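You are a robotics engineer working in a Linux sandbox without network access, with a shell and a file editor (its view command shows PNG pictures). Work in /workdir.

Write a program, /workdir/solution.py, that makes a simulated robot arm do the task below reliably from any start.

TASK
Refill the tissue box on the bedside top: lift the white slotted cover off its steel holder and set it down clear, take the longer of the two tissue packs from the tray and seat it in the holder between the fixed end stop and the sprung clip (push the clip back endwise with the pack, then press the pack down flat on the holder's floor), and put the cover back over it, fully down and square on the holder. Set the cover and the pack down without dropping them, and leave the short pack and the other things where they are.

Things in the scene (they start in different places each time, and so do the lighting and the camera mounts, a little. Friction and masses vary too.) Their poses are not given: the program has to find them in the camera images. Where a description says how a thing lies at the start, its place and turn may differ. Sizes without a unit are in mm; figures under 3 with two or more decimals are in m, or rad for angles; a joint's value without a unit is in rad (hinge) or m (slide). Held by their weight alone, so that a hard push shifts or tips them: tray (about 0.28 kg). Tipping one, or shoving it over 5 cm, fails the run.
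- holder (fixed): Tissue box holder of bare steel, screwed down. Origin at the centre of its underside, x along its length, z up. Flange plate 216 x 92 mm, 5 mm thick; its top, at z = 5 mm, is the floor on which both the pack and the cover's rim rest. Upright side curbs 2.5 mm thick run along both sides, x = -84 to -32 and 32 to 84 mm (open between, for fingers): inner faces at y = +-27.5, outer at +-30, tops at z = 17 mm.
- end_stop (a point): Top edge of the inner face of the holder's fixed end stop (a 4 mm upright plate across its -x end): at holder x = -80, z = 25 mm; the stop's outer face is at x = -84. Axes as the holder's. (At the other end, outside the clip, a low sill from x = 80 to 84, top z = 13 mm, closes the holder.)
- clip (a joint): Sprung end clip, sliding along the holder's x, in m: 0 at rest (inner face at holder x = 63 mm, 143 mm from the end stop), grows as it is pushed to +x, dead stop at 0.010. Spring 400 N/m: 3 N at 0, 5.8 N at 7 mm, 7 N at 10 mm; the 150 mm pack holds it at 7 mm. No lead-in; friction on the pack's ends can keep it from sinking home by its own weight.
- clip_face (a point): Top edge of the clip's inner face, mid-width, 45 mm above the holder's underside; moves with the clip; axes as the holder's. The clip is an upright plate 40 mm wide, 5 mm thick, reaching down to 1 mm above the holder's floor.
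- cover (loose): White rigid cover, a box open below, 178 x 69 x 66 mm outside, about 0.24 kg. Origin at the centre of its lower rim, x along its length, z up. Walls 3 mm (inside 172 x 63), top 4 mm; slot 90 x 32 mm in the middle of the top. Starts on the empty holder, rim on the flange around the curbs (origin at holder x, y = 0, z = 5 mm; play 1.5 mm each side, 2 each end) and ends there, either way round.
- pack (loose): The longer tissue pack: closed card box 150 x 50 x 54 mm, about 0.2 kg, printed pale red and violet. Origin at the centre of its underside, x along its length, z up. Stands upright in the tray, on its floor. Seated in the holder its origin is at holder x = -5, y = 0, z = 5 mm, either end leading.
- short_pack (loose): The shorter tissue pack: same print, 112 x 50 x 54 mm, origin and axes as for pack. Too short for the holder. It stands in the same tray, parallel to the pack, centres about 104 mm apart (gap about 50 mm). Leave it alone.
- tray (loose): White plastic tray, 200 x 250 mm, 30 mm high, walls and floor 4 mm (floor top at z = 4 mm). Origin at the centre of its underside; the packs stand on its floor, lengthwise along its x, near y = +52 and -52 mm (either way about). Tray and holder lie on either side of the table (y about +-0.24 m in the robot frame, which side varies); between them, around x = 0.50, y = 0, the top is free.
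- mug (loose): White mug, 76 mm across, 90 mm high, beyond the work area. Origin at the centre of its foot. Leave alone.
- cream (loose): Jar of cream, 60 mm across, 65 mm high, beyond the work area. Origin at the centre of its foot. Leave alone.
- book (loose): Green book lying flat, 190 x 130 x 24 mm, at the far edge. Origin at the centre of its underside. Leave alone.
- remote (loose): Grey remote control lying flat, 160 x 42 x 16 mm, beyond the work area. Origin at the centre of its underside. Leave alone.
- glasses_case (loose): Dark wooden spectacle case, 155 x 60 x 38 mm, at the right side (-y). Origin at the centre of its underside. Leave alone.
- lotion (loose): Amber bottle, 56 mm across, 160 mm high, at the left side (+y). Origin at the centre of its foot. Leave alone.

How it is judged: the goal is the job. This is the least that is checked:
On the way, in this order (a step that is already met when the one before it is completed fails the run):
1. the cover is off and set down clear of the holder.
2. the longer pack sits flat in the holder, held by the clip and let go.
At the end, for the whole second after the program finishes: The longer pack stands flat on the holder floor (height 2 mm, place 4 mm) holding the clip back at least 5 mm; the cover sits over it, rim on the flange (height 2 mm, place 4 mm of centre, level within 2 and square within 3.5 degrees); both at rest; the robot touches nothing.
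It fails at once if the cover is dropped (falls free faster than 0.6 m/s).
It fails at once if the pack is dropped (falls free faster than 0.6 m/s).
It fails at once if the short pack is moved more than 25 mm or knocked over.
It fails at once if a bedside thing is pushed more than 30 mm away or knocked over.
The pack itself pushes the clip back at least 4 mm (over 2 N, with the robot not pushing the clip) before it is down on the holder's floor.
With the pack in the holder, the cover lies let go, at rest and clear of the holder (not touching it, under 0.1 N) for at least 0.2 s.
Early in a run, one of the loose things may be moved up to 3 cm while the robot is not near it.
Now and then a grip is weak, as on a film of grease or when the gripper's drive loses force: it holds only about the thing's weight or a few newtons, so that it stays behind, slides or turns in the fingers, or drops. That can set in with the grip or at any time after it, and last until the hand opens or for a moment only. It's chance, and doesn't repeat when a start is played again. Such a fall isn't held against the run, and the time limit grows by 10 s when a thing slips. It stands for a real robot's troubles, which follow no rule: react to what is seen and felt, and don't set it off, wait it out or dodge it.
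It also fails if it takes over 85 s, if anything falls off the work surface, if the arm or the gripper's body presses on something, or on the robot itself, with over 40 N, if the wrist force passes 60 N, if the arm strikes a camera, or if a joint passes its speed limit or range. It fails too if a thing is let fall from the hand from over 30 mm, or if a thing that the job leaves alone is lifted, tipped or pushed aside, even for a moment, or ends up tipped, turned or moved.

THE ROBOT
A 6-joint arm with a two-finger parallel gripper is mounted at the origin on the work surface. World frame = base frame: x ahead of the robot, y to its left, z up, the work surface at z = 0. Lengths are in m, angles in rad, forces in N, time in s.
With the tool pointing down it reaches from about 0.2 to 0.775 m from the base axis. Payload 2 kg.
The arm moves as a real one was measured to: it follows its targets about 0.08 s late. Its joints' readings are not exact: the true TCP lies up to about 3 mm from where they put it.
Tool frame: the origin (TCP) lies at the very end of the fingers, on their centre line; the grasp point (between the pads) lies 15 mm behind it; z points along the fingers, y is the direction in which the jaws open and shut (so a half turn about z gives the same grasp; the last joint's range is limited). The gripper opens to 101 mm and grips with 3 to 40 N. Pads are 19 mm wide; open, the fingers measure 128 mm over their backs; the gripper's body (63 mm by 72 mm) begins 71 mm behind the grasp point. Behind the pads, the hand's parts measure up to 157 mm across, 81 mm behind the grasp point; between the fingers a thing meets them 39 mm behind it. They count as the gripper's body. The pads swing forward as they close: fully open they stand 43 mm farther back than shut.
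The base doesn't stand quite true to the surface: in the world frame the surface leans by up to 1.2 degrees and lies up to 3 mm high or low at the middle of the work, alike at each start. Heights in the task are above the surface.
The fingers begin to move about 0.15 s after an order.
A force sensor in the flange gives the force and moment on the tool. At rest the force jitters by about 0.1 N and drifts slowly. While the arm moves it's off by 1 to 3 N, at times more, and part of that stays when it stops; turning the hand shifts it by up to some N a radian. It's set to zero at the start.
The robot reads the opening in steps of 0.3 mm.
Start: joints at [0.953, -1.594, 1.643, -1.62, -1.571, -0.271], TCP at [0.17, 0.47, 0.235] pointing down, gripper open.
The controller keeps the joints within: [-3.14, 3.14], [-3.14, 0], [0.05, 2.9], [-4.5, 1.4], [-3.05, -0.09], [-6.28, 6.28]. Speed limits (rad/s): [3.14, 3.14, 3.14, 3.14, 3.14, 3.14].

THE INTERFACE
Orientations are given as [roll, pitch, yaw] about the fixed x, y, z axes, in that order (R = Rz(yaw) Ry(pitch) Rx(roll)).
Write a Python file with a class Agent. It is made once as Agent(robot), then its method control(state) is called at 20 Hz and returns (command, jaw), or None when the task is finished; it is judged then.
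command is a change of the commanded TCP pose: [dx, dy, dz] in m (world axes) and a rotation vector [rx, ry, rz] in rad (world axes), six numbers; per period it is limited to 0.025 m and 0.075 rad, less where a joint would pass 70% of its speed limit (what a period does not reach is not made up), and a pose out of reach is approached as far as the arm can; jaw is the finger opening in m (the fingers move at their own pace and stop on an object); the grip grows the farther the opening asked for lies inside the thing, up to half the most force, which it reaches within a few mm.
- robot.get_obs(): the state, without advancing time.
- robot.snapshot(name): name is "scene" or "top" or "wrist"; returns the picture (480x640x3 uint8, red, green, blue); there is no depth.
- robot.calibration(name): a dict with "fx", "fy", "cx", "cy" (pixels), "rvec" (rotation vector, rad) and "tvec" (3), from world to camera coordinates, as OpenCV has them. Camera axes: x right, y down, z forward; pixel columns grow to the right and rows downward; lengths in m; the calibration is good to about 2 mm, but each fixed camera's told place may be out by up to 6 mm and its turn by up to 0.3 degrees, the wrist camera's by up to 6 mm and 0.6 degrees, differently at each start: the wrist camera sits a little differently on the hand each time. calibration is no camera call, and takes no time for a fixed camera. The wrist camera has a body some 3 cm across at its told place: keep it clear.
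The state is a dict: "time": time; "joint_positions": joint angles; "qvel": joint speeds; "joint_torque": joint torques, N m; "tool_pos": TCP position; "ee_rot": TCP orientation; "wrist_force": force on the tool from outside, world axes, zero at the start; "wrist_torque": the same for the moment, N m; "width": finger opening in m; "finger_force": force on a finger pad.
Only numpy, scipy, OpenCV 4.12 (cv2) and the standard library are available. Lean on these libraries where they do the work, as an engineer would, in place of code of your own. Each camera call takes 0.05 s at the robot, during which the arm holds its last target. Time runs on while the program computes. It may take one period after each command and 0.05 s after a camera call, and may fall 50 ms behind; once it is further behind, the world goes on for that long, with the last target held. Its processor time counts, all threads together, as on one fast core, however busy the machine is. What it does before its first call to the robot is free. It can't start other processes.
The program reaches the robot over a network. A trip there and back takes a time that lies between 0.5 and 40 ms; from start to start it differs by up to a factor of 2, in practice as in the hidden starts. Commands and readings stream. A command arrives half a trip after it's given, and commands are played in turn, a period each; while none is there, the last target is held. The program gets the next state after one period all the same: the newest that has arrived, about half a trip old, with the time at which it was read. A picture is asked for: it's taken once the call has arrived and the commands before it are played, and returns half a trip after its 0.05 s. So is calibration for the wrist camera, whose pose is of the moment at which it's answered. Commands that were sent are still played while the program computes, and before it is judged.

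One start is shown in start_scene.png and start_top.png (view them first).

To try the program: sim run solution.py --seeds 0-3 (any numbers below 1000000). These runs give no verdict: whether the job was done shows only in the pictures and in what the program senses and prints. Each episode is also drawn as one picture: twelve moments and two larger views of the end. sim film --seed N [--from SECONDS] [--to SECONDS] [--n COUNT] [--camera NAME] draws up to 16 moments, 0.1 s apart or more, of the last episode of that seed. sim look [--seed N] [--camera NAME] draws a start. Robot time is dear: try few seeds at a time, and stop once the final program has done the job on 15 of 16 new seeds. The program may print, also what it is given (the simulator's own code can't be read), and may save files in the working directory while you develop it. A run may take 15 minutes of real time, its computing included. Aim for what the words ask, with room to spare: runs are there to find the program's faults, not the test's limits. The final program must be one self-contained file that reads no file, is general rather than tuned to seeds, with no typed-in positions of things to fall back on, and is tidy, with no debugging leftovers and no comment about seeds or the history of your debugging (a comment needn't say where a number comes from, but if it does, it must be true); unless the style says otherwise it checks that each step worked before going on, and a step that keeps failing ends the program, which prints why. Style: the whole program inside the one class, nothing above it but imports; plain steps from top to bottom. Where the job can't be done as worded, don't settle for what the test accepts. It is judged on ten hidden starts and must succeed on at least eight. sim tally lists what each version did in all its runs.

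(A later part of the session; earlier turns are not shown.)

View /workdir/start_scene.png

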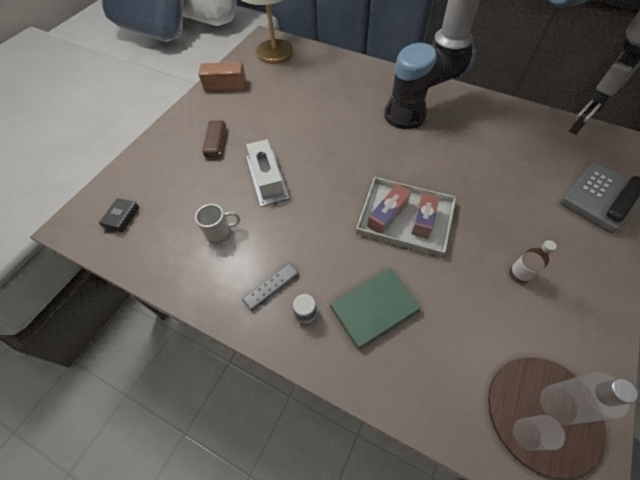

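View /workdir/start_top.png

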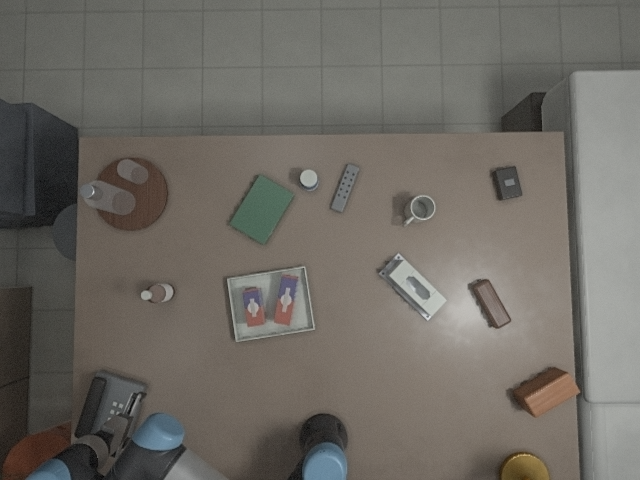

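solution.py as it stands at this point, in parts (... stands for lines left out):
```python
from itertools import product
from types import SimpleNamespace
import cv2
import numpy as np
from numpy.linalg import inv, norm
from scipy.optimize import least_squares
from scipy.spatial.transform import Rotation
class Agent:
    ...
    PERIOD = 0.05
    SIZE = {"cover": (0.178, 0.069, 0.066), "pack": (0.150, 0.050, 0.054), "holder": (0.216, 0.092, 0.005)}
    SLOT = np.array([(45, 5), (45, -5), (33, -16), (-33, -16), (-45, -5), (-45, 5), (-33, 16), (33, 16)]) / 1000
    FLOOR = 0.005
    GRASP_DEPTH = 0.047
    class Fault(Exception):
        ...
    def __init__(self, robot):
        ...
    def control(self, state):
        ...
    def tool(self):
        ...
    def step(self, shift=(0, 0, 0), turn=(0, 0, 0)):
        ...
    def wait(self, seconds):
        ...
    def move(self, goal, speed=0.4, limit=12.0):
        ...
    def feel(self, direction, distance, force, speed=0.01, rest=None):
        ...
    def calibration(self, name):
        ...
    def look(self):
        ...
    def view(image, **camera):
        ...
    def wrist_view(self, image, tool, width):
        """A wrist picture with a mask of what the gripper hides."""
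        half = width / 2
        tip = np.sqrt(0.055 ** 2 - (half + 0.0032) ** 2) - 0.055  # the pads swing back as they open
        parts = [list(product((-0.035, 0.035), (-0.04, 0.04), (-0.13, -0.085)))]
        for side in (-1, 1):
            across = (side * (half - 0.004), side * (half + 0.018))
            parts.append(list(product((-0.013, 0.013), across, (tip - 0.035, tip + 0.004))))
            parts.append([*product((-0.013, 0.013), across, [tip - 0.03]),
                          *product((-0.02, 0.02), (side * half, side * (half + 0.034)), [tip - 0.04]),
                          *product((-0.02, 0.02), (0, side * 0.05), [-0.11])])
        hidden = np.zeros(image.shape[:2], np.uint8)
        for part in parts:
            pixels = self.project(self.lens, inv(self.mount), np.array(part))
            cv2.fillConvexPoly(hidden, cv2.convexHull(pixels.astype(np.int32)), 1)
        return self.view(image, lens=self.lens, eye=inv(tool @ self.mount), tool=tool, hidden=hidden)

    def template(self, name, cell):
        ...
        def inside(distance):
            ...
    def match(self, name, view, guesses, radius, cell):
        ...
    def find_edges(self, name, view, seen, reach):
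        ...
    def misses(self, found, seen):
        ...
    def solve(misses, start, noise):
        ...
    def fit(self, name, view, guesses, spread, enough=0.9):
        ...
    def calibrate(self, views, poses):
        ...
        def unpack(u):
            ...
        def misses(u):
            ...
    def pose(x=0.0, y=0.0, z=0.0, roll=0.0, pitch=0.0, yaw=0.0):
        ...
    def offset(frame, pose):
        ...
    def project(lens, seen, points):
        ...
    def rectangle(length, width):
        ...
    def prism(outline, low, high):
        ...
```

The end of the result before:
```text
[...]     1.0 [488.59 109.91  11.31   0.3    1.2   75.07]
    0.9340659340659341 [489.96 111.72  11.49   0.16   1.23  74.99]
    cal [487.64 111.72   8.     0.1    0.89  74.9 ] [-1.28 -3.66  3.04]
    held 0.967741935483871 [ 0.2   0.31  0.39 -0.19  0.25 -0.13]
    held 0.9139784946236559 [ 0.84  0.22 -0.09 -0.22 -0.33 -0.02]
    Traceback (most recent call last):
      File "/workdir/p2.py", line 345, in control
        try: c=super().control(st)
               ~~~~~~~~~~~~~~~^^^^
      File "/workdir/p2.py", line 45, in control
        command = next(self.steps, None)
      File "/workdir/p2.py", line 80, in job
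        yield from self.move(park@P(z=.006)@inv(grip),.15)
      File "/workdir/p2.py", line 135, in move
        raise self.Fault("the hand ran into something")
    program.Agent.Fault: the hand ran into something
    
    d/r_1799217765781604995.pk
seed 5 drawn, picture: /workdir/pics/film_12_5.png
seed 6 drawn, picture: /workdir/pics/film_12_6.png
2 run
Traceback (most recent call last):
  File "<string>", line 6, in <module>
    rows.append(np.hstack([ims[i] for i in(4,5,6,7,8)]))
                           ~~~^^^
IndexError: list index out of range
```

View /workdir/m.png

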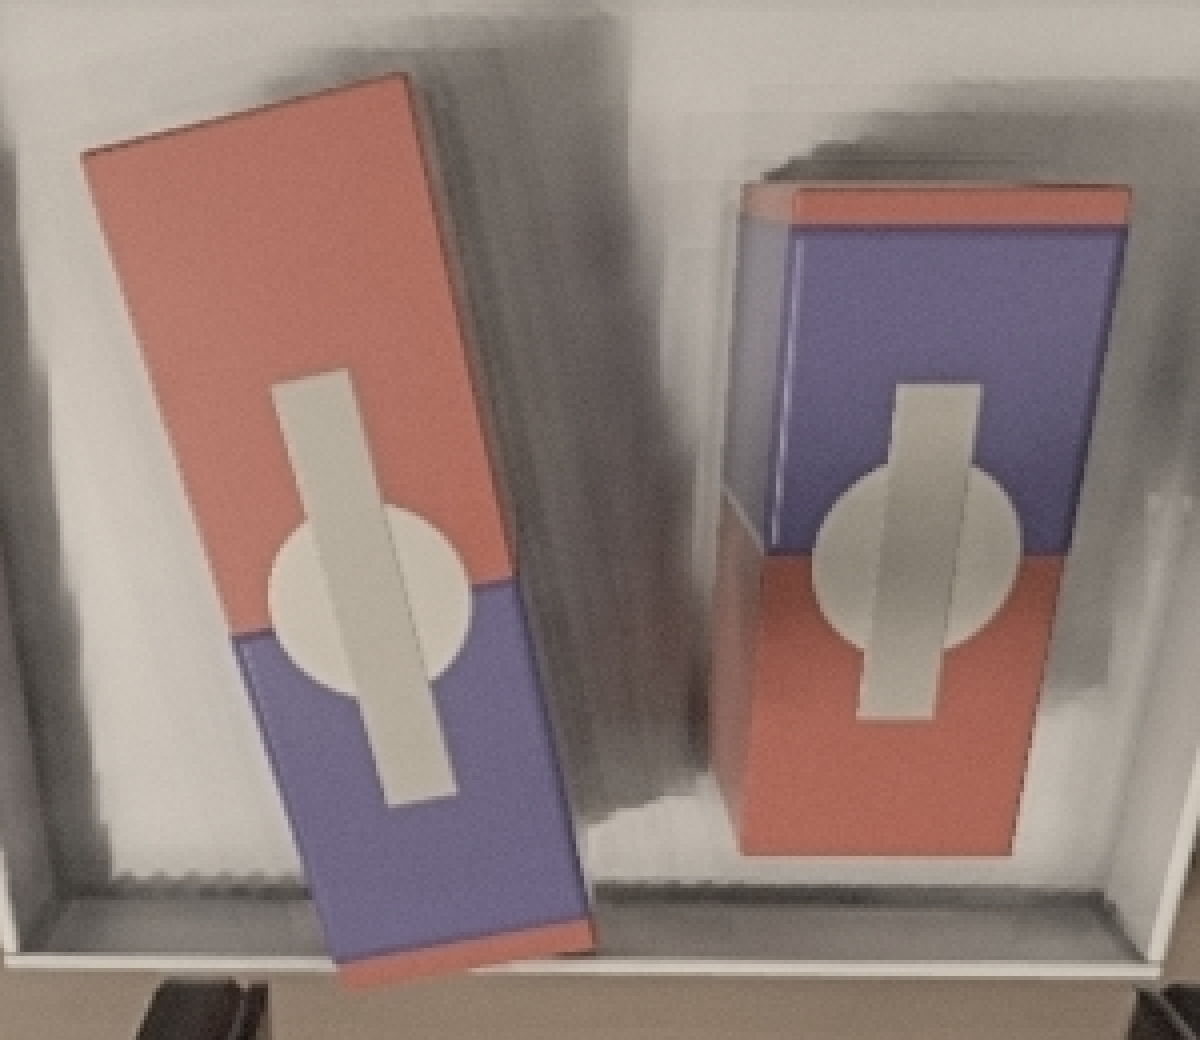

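```bash
cd /workdir; cat > off.py <<'E'
import pickle,glob,numpy as np,cv2,time,importlib,sys
np.set_printoptions(precision=2,suppress=True,linewidth=170)
U=np.r_[[1000]*3,[57.3]*3];I=np.eye(4)
d0=pickle.load(open(sorted(glob.glob('d/start*'))[0],'rb'))
class R:
    def get_obs(s): return d0['st']
    def calibration(s,n): return d0[n][1]
def load(f,mod='solution'):
    d=pickle.load(open(f,'rb'));s=importlib.import_module(mod).Agent(R());s.mount=d['mount'];s.holder=d['holder']
    return d,s,[s.wrist_view(*p[1:]) for p in d['pics']]
def draw(s,n,v,T,k=3,box=(0,400,190,490)):
    im=cv2.resize(v.rgb.astype('u1')[...,::-1],None,fx=k,fy=k,interpolation=cv2.INTER_CUBIC)
    cv2.drawContours(im,cv2.findContours(cv2.resize(v.hidden,None,fx=k,fy=k),0,1)[0],-1,(255,0,0))
    if T is not None:
        f=s.find_edges(n,v,v.eye@T,2);px=s.project(v.lens,v.eye@T,f.points)
        for a,b in zip(px,f.pixels):
            p=(a+.5)*k-.5
            cv2.circle(im,tuple(p.round().astype(int)),1,(0,255,0));cv2.line(im,tuple(p.round().astype(int)),tuple((p+(b-a)*20).round().astype(int)),(0,255,0))
    return im[box[0]*k:box[1]*k,box[2]*k:box[3]*k]
def trace(d,a,b,k=1):
    H=d['holder'] if d['holder'] is not None else I
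    for st,T,j in d['log'][::k]:
        if a<=st['time']<=b: print(f"{st['time']:.2f}",H[:3,:3].T@(st['tool_pos']-H[:3,3])*1000,H[:3,:3].T@(T[:3,3]-st['tool_pos'])*1000,H[:3,:3].T@st['wrist_force'],H[:3,:3].T@st['wrist_torque'],round(st['width']*1000,1),round(st['finger_force'],1))
E
cat > a5.py <<'E'
from off import *
F=sorted(glob.glob('d/r_*'))
d,s,vs=load(F[0],'p2');trace(d,6,12,2)
d,s,vs=load(F[1],'p2');trace(d,10.7,12.2)
ims=[]
for v in vs[6:9]:
    T,q=s.fit('holder',v,[s.holder],np.array([.01]*3+[.03]*3));ims.append(draw(s,'holder',v,T,box=(0,380,230,450)))
cv2.imwrite('m.png',np.hstack(ims))
E
python3 a5.py
```

View /workdir/m.png

```text
6.03 [487.73 111.98  32.61] [ 0.03  0.02 -4.81] [-0.45  0.74 -0.1 ] [ 0.04 -0.02  0.02] 82.1 0.0
6.13 [487.62 111.98  27.81] [ 0.12  0.02 -0.81] [-0.45  0.3   0.52] [ 0.   -0.02  0.01] 82.1 0.0
6.23 [487.64 112.    26.94] [0.1  0.   0.06] [-0.3   0.33  0.6 ] [ 0.02 -0.01 -0.  ] 82.1 0.0
6.33 [487.73 112.    26.97] [0.01 0.   0.03] [-0.3   0.27  0.18] [ 0.03 -0.03 -0.02] 71.9 0.0
6.43 [487.89 112.    27.18] [-0.15  0.   -0.19] [-1.14  0.12  3.58] [ 0.03  0.23 -0.01] 68.7 24.7
6.53 [487.89 112.    27.19] [-0.15  0.   -0.19] [-1.06  0.1   3.41] [ 0.04  0.24 -0.01] 68.7 24.7
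6.63 [487.89 112.    27.18] [-0.15  0.   -0.18] [-0.76  0.11  3.22] [0.03 0.21 0.01] 68.7 24.7
6.73 [487.89 112.    27.18] [-0.15  0.01 -0.18] [-1.1  -0.01  3.24] [ 0.02  0.24 -0.01] 68.7 24.7
6.83 [487.89 112.    27.19] [-0.15  0.01 -0.19] [-0.95  0.16  3.01] [ 0.02  0.22 -0.01] 68.7 24.7
6.93 [487.89 111.99  27.19] [-0.15  0.01 -0.19] [-0.99  0.03  3.56] [0.01 0.24 0.02] 68.7 24.7
7.09 [487.54 112.02  27.56] [0.23 0.05 3.88] [-0.94  0.15 -3.64] [ 0.01  0.01 -0.02] 68.7 24.9
7.19 [487.28 112.12  33.07] [0.55 0.1  9.48] [-0.28 -0.2  -4.07] [ 0.02 -0.01 -0.02] 68.7 24.9
7.29 [487.47 112.27  44.67] [ 0.44  0.17 12.32] [-0.48  0.35 -2.79] [ 0.04 -0.01 -0.01] 68.7 24.9
7.39 [487.72 112.48  59.14] [ 0.27  0.17 12.3 ] [-0.56  0.83 -2.48] [ 0.03 -0.01  0.  ] 68.7 24.9
7.49 [487.95 112.68  73.08] [0.11 0.13 9.47] [-0.   -0.62 -2.96] [ 0.02 -0.   -0.04] 68.7 24.9
7.59 [488.12 112.83  83.14] [-0.04  0.05  3.85] [-1.31 -0.41 -1.66] [ 0.03  0.01 -0.01] 68.7 24.9
7.69 [488.13 112.88  86.68] [-0.05 -0.    0.31] [-0.45  0.72 -2.64] [ 0.04  0.01 -0.  ] 68.7 24.9
7.79 [487.94 112.88  86.82] [ 0.14 -0.    0.17] [-0.18  0.25 -2.95] [ 0.04 -0.    0.  ] 68.7 24.9
7.96 [487.93 111.9   86.76] [ 0.44 -5.59  0.19] [-0.55  1.81 -2.88] [ 0.34  0.02 -0.02] 68.7 24.9
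8.06 [488.31 103.2   86.72] [  0.84 -14.77   0.15] [-0.65  1.96 -3.48] [ 0.38  0.04 -0.  ] 68.7 24.9
8.16 [489.22  83.98  86.62] [  1.1  -22.12   0.11] [-0.76  2.05 -2.11] [ 0.27  0.01 -0.01] 68.7 24.9
8.26 [490.52  56.49  86.49] [  1.22 -27.19   0.07] [ 0.29  1.85 -4.27] [ 0.21  0.01 -0.01] 68.7 24.9
8.36 [492.06  23.42  86.35] [  1.26 -30.02   0.03] [-0.97  0.11 -1.88] [ 0.12  0.01 -0.02] 68.7 24.9
8.46 [493.67 -12.53  86.16] [  1.25 -30.63   0.03] [-1.7   0.73 -2.34] [ 0.05  0.02 -0.01] 68.7 24.9
8.56 [495.25 -48.74  85.95] [  1.18 -28.99   0.07] [ 0.01  1.06 -1.69] [-0.05 -0.02 -0.  ] 68.7 24.9
8.66 [496.69 -82.51  85.79] [  1.05 -25.11   0.07] [-0.69 -0.87 -1.83] [-0.13  0.    0.  ] 68.7 24.9
8.76 [ 497.87 -111.2    85.62] [  0.87 -18.97   0.13] [-0.75 -1.34 -1.8 ] [-0.22 -0.01  0.01] 68.7 24.9
8.86 [ 498.69 -132.13   85.47] [  0.6  -10.61   0.21] [-0.69 -1.54 -2.58] [-0.28 -0.01 -0.01] 68.7 24.9
8.96 [ 499.09 -142.68   85.37] [ 0.27 -1.77 -0.96] [-0.66 -0.57 -2.52] [-0.24  0.    0.01] 68.7 24.9
9.06 [ 499.29 -144.54   82.6 ] [ 0.01 -0.04 -6.78] [-0.19  0.04 -1.21] [ 0.01 -0.01  0.01] 68.7 24.9
9.16 [ 499.35 -144.69   73.32] [ -0.12  -0.08 -10.98] [-0.9  -0.07 -1.22] [ 0.01  0.01 -0.03] 68.7 24.9
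9.26 [ 499.17 -144.79   59.72] [ -0.02  -0.19 -11.81] [-0.39 -0.4  -3.01] [0.02 0.   0.01] 68.7 24.9
9.36 [ 499.4  -144.95   46.15] [-0.31 -0.2  -9.76] [0.95 3.03 4.21] [ 0.51 -0.32  0.07] 68.7 25.4
9.46 [ 499.72 -145.45   36.98] [-0.66  0.23 -5.3 ] [-13.41   6.7   42.88] [ 1.88  3.98 -0.09] 68.7 20.4
9.56 [ 499.24 -145.18   36.8 ] [-0.3   0.25  3.03] [-0.35  0.25 -3.46] [ 0.2   0.02 -0.01] 68.7 26.4
9.66 [ 498.96 -144.92   39.59] [-0.02 -0.01  0.24] [-0.15  0.04 -2.86] [ 0.02 -0.01 -0.02] 68.7 26.4
9.76 [ 498.81 -144.85   39.67] [ 0.13 -0.08  0.16] [-0.42  0.04 -2.75] [ 0.04  0.   -0.02] 68.7 26.4
10.71 [260.81  79.75  24.79] [ 0.01 -0.27  0.21] [-0.   -0.44 -2.24] [-0.02 -0.04  0.02] 68.7 24.9
10.76 [260.81  79.71  24.81] [ 0.01 -0.23  0.19] [-0.12 -0.82 -2.04] [ 0.   -0.02  0.03] 68.7 24.9
10.81 [260.82  79.68  24.79] [-0.   -0.21 -0.29] [ 0.16 -0.67 -2.23] [ 0.01 -0.01  0.02] 68.7 24.9
10.86 [260.82  79.65  24.53] [-0.   -0.17 -0.53] [ 0.27 -0.5  -2.37] [-0.01 -0.03  0.01] 68.7 24.9
10.91 [260.81  79.66  24.09] [ 0.   -0.18 -0.59] [-0.35 -0.15 -2.38] [ 0.   -0.01  0.02] 68.7 24.9
10.96 [260.81  79.67  23.59] [ 0.   -0.2  -0.59] [ 0.15 -0.56 -2.08] [-0.   -0.03  0.03] 68.7 24.9
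11.01 [260.81  79.69  23.09] [ 0.   -0.21 -0.59] [ 0.03 -0.57 -2.59] [ 0.   -0.03  0.02] 68.7 24.9
11.06 [260.81  79.68  22.59] [ 0.   -0.21 -0.59] [ 0.03 -0.91 -2.25] [-0.01 -0.02  0.01] 68.7 24.9
11.11 [260.81  79.69  22.08] [ 0.   -0.21 -0.58] [ 0.4  -0.58 -2.54] [-0.   -0.03  0.03] 68.7 24.9
11.16 [260.82  79.57  21.71] [-0.   -0.1  -0.71] [ 0.02  2.68 11.96] [1.39 0.07 0.03] 68.7 26.0
11.21 [260.82  79.31  21.6 ] [-0.01  0.16  0.12] [-0.21  2.68 12.23] [1.42 0.05 0.06] 68.7 26.2
11.26 [260.83  79.37  21.68] [-0.01  0.11  0.04] [ 0.16 -1.21 -0.72] [-0.15 -0.04  0.01] 68.7 25.0
11.31 [260.83  79.47  21.67] [-0.01  0.01  0.04] [ 0.2  -1.03 -1.17] [-0.1  -0.05  0.01] 68.7 25.0
11.36 [260.83  79.48  21.68] [-0.01 -0.    0.03] [ 0.36 -1.07 -1.35] [-0.19 -0.06  0.  ] 68.7 25.0
11.41 [260.82  79.48  21.68] [-0.01 -0.01  0.03] [ 0.5  -1.13 -1.06] [-0.22 -0.07  0.01] 68.7 25.0
11.46 [260.82  79.49  21.68] [-0.01 -0.01  0.03] [ 0.34 -1.   -1.28] [-0.2  -0.06  0.02] 68.7 25.0
11.51 [260.82  79.48  21.69] [-0.01 -0.01  0.03] [ 0.36 -0.99 -1.27] [-0.21 -0.08  0.  ] 68.7 25.0
11.56 [260.82  79.48  21.69] [-0.01 -0.01  0.03] [ 0.32 -1.08 -1.2 ] [-0.2  -0.07  0.02] 68.7 25.0
11.61 [260.82  79.48  21.68] [-0.01 -0.01  0.03] [ 0.44 -1.24 -1.03] [-0.2  -0.07  0.02] 68.7 25.0
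11.66 [260.82  79.49  21.68] [-0.01 -0.01  0.03] [ 0.12 -1.11 -1.1 ] [-0.2  -0.07  0.02] 68.7 25.0
11.71 [260.82  79.51  21.68] [-0.   -0.03  0.03] [ 0.15 -0.6   0.45] [-0.02 -0.02  0.01] 73.8 0.0
11.76 [260.81  79.48  21.7 ] [ 0.   -0.01  0.01] [ 0.08 -0.45  0.36] [ 0.   -0.03  0.01] 80.1 0.0
11.81 [260.82  79.47  21.71] [-0.  0.  0.] [-0.17 -0.63 -0.28] [-0.   -0.03  0.01] 85.8 0.0
11.86 [260.82  79.47  21.71] [-0.    0.01 -0.  ] [-0.1  -0.46  0.16] [-0.02 -0.03  0.02] 89.7 0.0
11.91 [260.82  79.47  21.71] [-0.  0. -0.] [-0.18 -0.65 -0.04] [-0.01 -0.04  0.01] 90.0 0.0
11.96 [260.82  79.47  21.71] [-0.  0. -0.] [ 0.16 -0.64 -0.16] [-0.02 -0.04  0.01] 90.0 0.0
12.01 [260.82  79.47  21.71] [-0.  0. -0.] [ 0.3  -0.54 -0.13] [-0.01 -0.02  0.03] 90.0 0.0
12.06 [260.82  79.55  21.8 ] [-0.   -0.08  1.45] [ 0.31 -0.62 -0.54] [-0.01 -0.04  0.01] 90.0 0.0
12.11 [260.82  79.67  22.82] [-0.01 -0.2   4.7 ] [ 0.37 -1.27 -0.86] [-0.02 -0.01  0.03] 90.0 0.0
12.16 [260.82  79.81  25.78] [-0.01 -0.34  8.16] [-0.08 -0.41 -0.9 ] [-0.01 -0.05  0.02] 90.0 0.0
```

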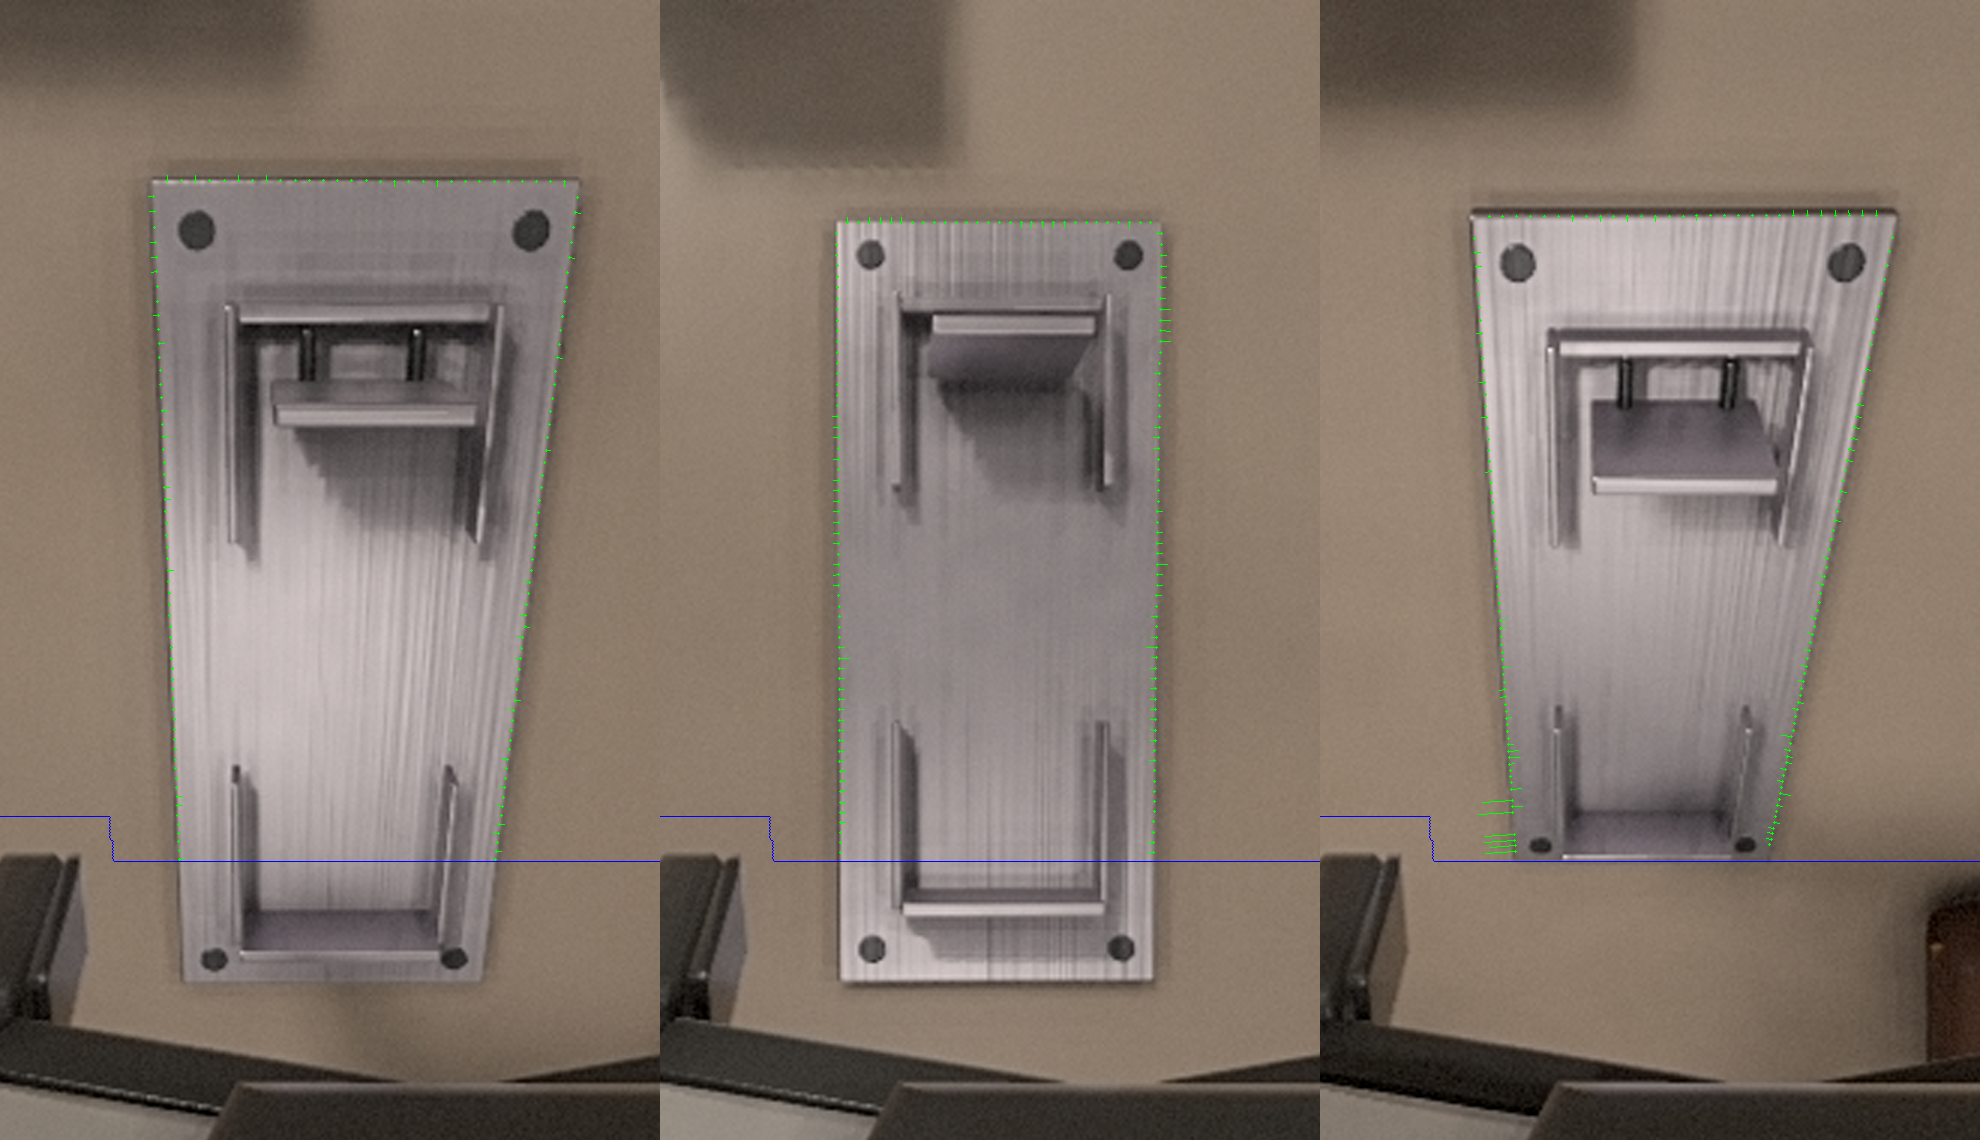

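```bash
cd /workdir; sed -i 's/product((-0.035, 0.035), (-0.04, 0.04), (-0.13, -0.085))/product((-0.033, 0.033), (-0.036, 0.036), (-0.14, -0.107))/' base.py p2.py
cat > a6.py <<'E'
from off import *
from numpy.linalg import inv
from scipy.optimize import least_squares
F=sorted(glob.glob('d/r_*'));G=sorted(glob.glob('d/p1*'));ims=[]
SP=np.array([.01]*3+[.03]*3)
for f,g,T0 in zip(F,G,[(.488,.112,.008,0,0,1.309),(.3485,-.2997,.0105,0,0,1.1345)]):
    d,s,vs=load(f,'p2');P=s.pose;T0=P(*T0)
    vs=vs[:3]+[s.wrist_view(im,P(*st['tool_pos'],*st['ee_rot']),st['width']) for _,im,c,st in pickle.load(open(g,'rb'))['views'][:5]]
    Ts=[]
    for v in vs:
        T,q=s.fit('cover',v,[T0],SP);print(round(q,2),s.offset(I,T)*U,end=' ');T,q=s.fit('cover',v,[T],SP);print(round(q,2),s.offset(I,T)*U);Ts.append(T)
    ims.append(np.hstack([draw(s,'cover',vs[i],Ts[i],2,(0,380,170,510)) for i in range(3)]))
    for sub in ([0,1,2],[6,1,5],[3,5,6],list(range(8))):
        T=s.calibrate([vs[i] for i in sub],[Ts[i] for i in sub]);print(sub,s.offset(I,T)*U,(s.mount-s.told_mount)[:3,3]*1000,s.offset(s.told_mount,s.mount)[3:]*57.3)
    fo=[s.find_edges('cover',v,v.eye@T,2) for v,T in zip(vs,Ts)]
    def res(u):
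        out=[];K=s.lens.copy();K[0,0]+=u[18];K[1,1]+=u[18]
        for f_,v in zip(fo,vs):
            p=f_.points.copy();slot=(abs(p[:,0])<.05)&(abs(p[:,1])<.02)
            p[~slot,:2]*=1+u[12:14]/(89,34.5);p[slot,:2]*=1+u[14:16]/(45,16);p[p[:,2]<.001,2]+=u[16]/1000;p[slot&(p[:,2]<.063),2]+=u[17]/1000
            px=s.project(K,inv(v.tool@s.told_mount@P(*u[6:12]/U))@T0@P(*u[:6]/U),p);r=(px-K[:2,2]);px=px+r*u[19]/100*(r**2).sum(1)[:,None]/335**2
            out.append(((px-f_.pixels)*f_.normals).sum(1))
        return np.r_[np.concatenate(out),u*.01]
    r=least_squares(res,np.zeros(20),loss='soft_l1',f_scale=.3);print(r.x,r.fun.std())
cv2.imwrite('m.png',np.vstack(ims))
E
python3 a6.py
```

View /workdir/m.png

```text
0.9 [487.52 111.66   7.75   0.13   0.95  74.98] 0.88 [487.46 111.55   7.68   0.14   1.1   75.02]
1.0 [487.81 111.67   8.02  -0.15   0.82  74.86] 1.0 [487.79 111.4    8.24  -0.22   1.14  74.81]
0.94 [488.31 111.67   7.88  -0.46   0.78  74.94] 0.94 [488.5  111.63   7.85  -0.64   0.88  74.92]
1.0 [488.55 112.36   8.62  -0.19   0.2   75.03] 1.0 [488.65 112.32   8.62  -0.29   0.25  75.02]
0.98 [488.25 112.31   8.4   -0.21   0.44  75.  ] 0.98 [488.35 112.22   8.38  -0.33   0.53  74.99]
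0.95 [488.02 112.26   7.97  -0.22   0.6   74.97] 0.95 [488.2  112.16   7.93  -0.4    0.66  74.96]
0.96 [488.31 112.5    8.04  -0.52   0.17  75.06] 0.96 [488.33 112.5    8.06  -0.55   0.17  75.05]
0.96 [487.48 112.35   8.04   0.04   0.53  74.99] 0.97 [487.51 112.29   8.08  -0.01   0.61  75.  ]
[0, 1, 2] [487.66 111.82   7.8    0.03   0.83  74.9 ] [-1.35 -3.73  3.16] [0.18 0.34 0.23]
[6, 1, 5] [488.18 112.19   7.45  -0.45   0.55  74.96] [-1.63 -3.49  3.44] [0.25 0.29 0.17]
[3, 5, 6] [488.4  112.08  10.56  -0.52   0.5   75.  ] [-1.48 -2.75  0.4 ] [0.17 0.12 0.11]
[0, 1, 2, 3, 4, 5, 6, 7] [487.92 112.14   7.59  -0.18   0.64  75.09] [-1.66 -3.33  3.3 ] [0.25 0.24 0.03]
[ 0.06  0.26 -0.7  -0.03  0.66  0.14 -3.54 -0.15  3.54  0.2   0.29 -0.02  0.06  0.03 -0.03  0.05  2.56  0.11  0.62 -0.19] 0.30288204966867116
0.87 [ 348.79 -299.69   10.61   -0.68    0.63   65.06] 0.87 [ 348.74 -299.76   10.7    -0.72    0.76   65.  ]
1.0 [ 347.95 -299.58   11.02    0.      0.85   65.06] 1.0 [ 347.77 -299.79   11.24    0.06    1.21   65.03]
1.0 [ 348.06 -299.68   11.13   -0.16    0.99   64.96] 1.0 [ 348.09 -299.71   11.17   -0.21    1.1    64.94]
1.0 [ 348.33 -299.85   11.01   -0.38    0.42   65.08] 1.0 [ 348.56 -299.99   10.98   -0.63    0.48   65.07]
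0.97 [ 348.28 -299.64   10.89   -0.27    0.68   65.01] 0.97 [ 348.4  -299.71   10.88   -0.39    0.73   65.  ]
0.96 [ 348.34 -299.48   10.87   -0.27    0.82   65.03] 0.98 [ 348.45 -299.56   10.88   -0.4     0.92   65.02]
0.87 [ 348.54 -299.56   10.73   -0.52    0.58   64.98] 0.87 [ 348.54 -299.65   10.78   -0.59    0.7    64.97]
0.97 [ 348.13 -299.3    10.82   -0.4     0.55   64.97] 0.97 [ 348.36 -299.56   10.97   -0.68    0.64   64.98]
[0, 1, 2] [ 348.58 -299.9    10.8    -0.64    1.     64.99] [-3.31 -1.98 -3.19] [-0.19 -0.12 -0.04]
[6, 1, 5] [ 348.61 -299.75   10.46   -0.55    0.9    65.02] [-3.46 -1.94 -2.86] [-0.18 -0.11 -0.03]
[3, 5, 6] [ 348.49 -299.6     7.76   -0.45    0.63   65.01] [-4.01 -1.95 -0.48] [-0.03 -0.13 -0.01]
[0, 1, 2, 3, 4, 5, 6, 7] [ 348.48 -299.68   11.14   -0.55    0.75   65.18] [-3.83 -2.39 -3.7 ] [-0.08 -0.04 -0.19]
[-0.    0.18  0.68 -0.36  0.75  0.31 -2.63  5.22 -1.93 -0.09  0.02 -0.32  0.32  0.12  0.12 -0.03  1.48  1.23 -0.55 -0.66] 0.27329827645389776
```

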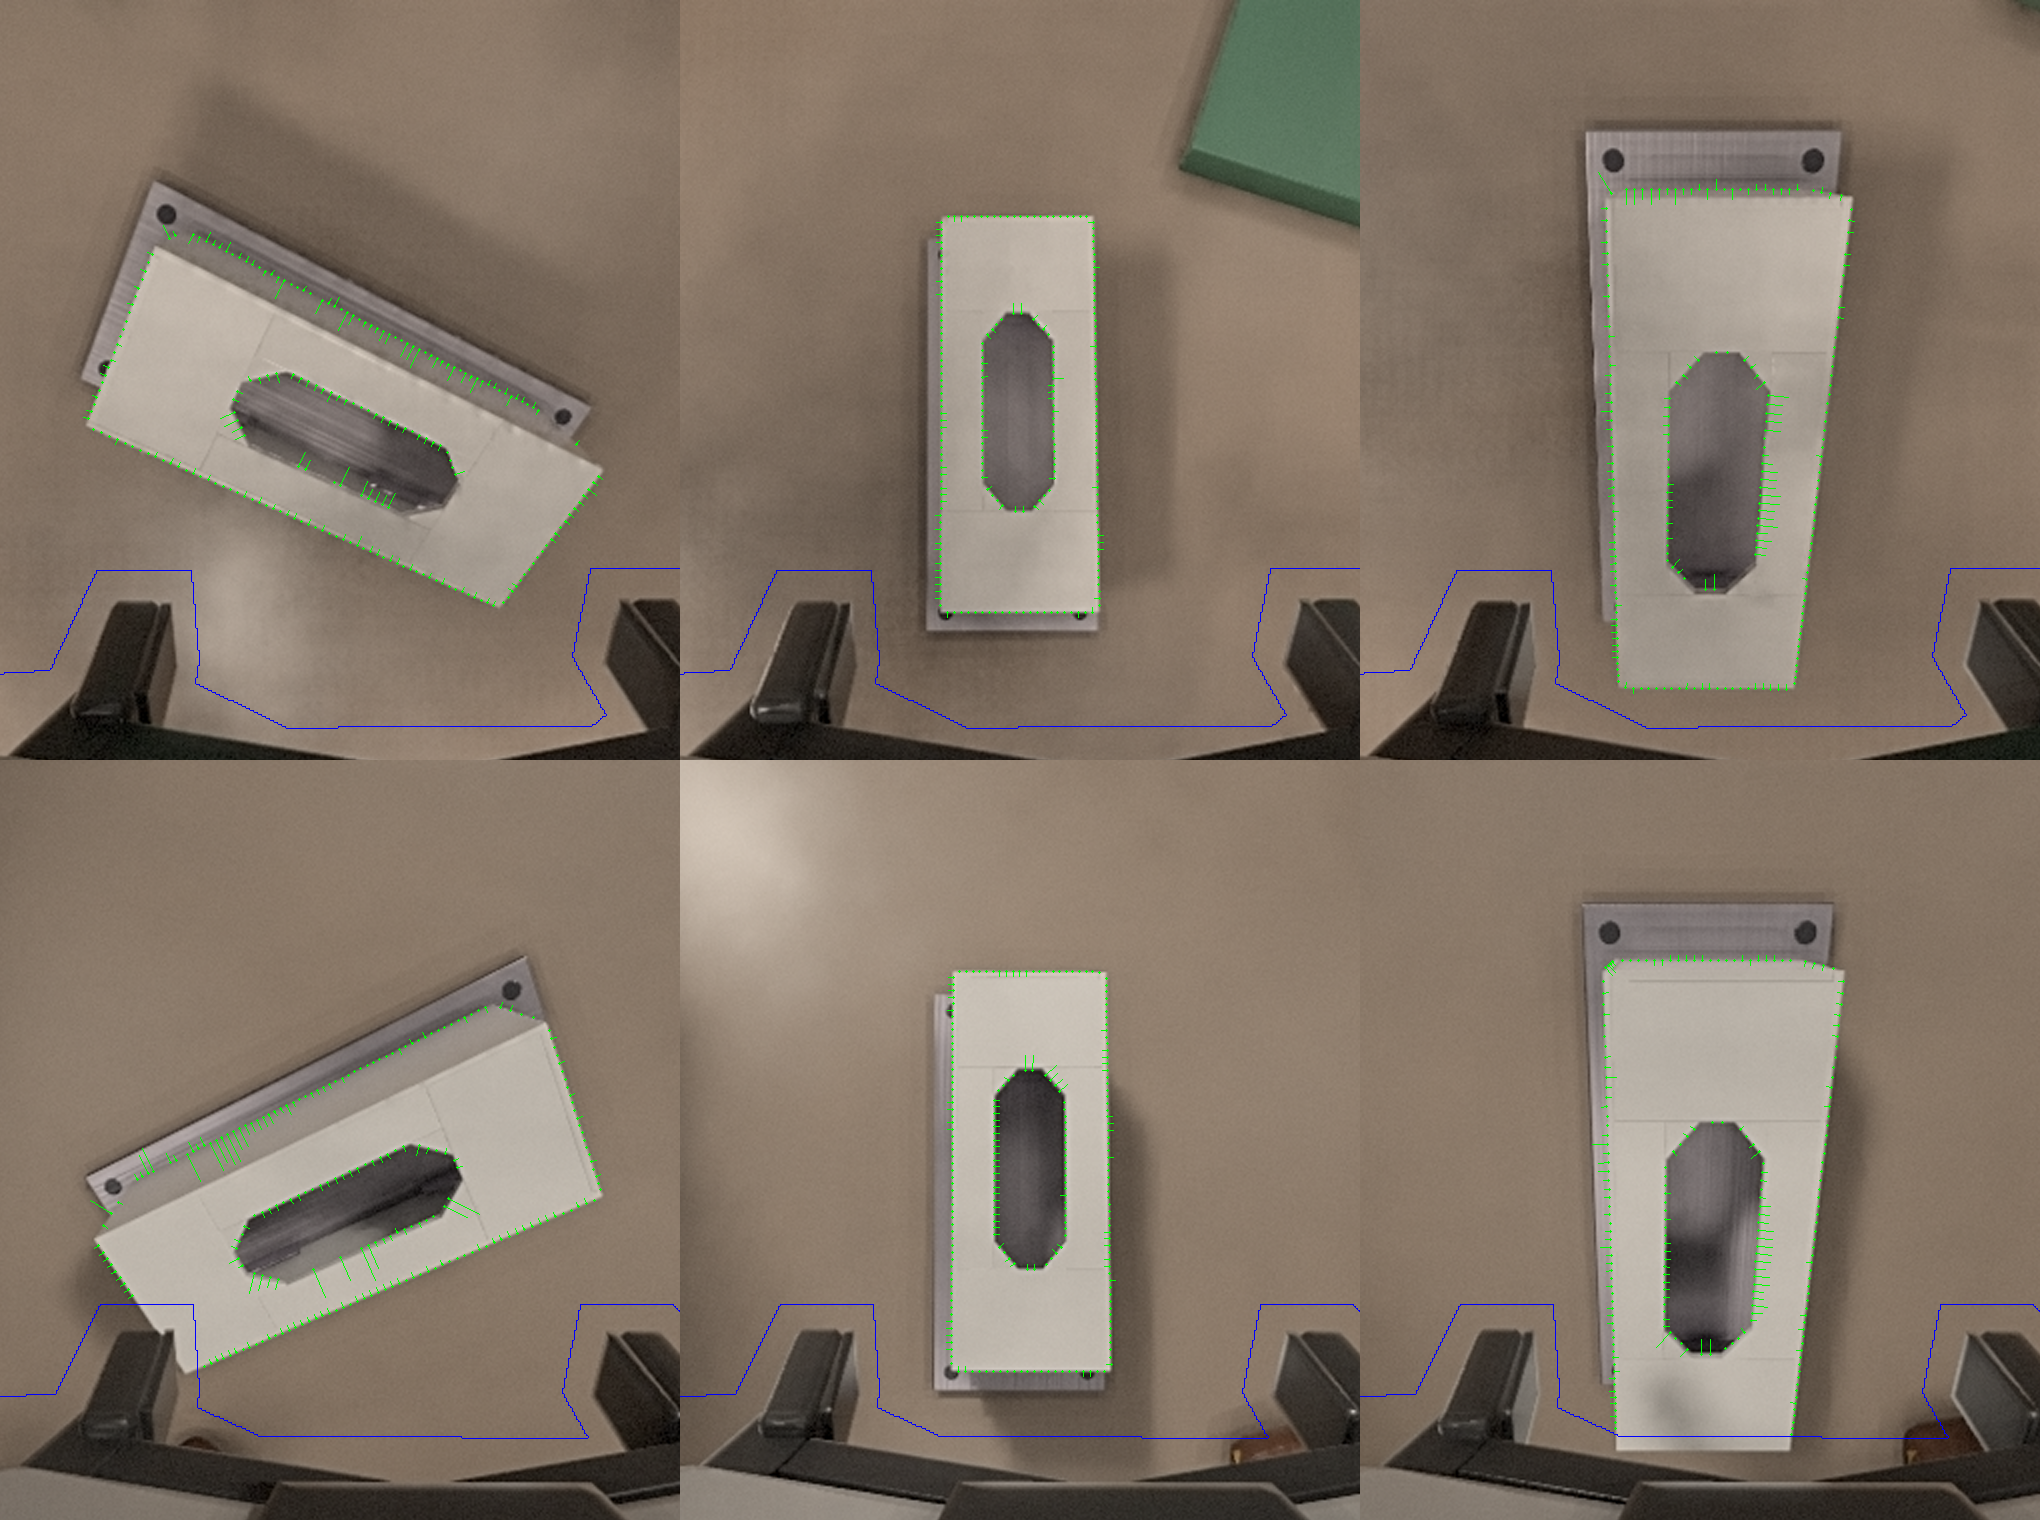

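```bash
cd /workdir; cat > a7.py <<'E'
from off import *
F=sorted(glob.glob('d/r_*'))
d,s,vs=load(F[1],'p2');P=s.pose
def rect(v,T,z):
    c=1/8000;g=np.array([[c,0,-.12],[0,c,-.05],[0,0,z],[0,0,1]])
    im=cv2.warpPerspective(v.rgb.astype('u1')[...,::-1],v.lens@v.eye[:3]@T@g,(1920,800),flags=cv2.INTER_CUBIC|cv2.WARP_INVERSE_MAP)
    for x in range(0,1920,80):
        cv2.putText(im,str(x//8-120),(x,15),0,.5,(0,255,0))
        for y in range(0,800,80): cv2.circle(im,(x,y),2,(0,255,0),-1)
    return im
T=s.holder@P(*np.array([521.83,161.94,6.35,-1.23,-0.37,116.35])/U)
cv2.imwrite('m.png',np.vstack([rect(vs[6],s.holder,.0055),rect(vs[9],T,.054)]))
E
python3 a7.py
```

View /workdir/m.png

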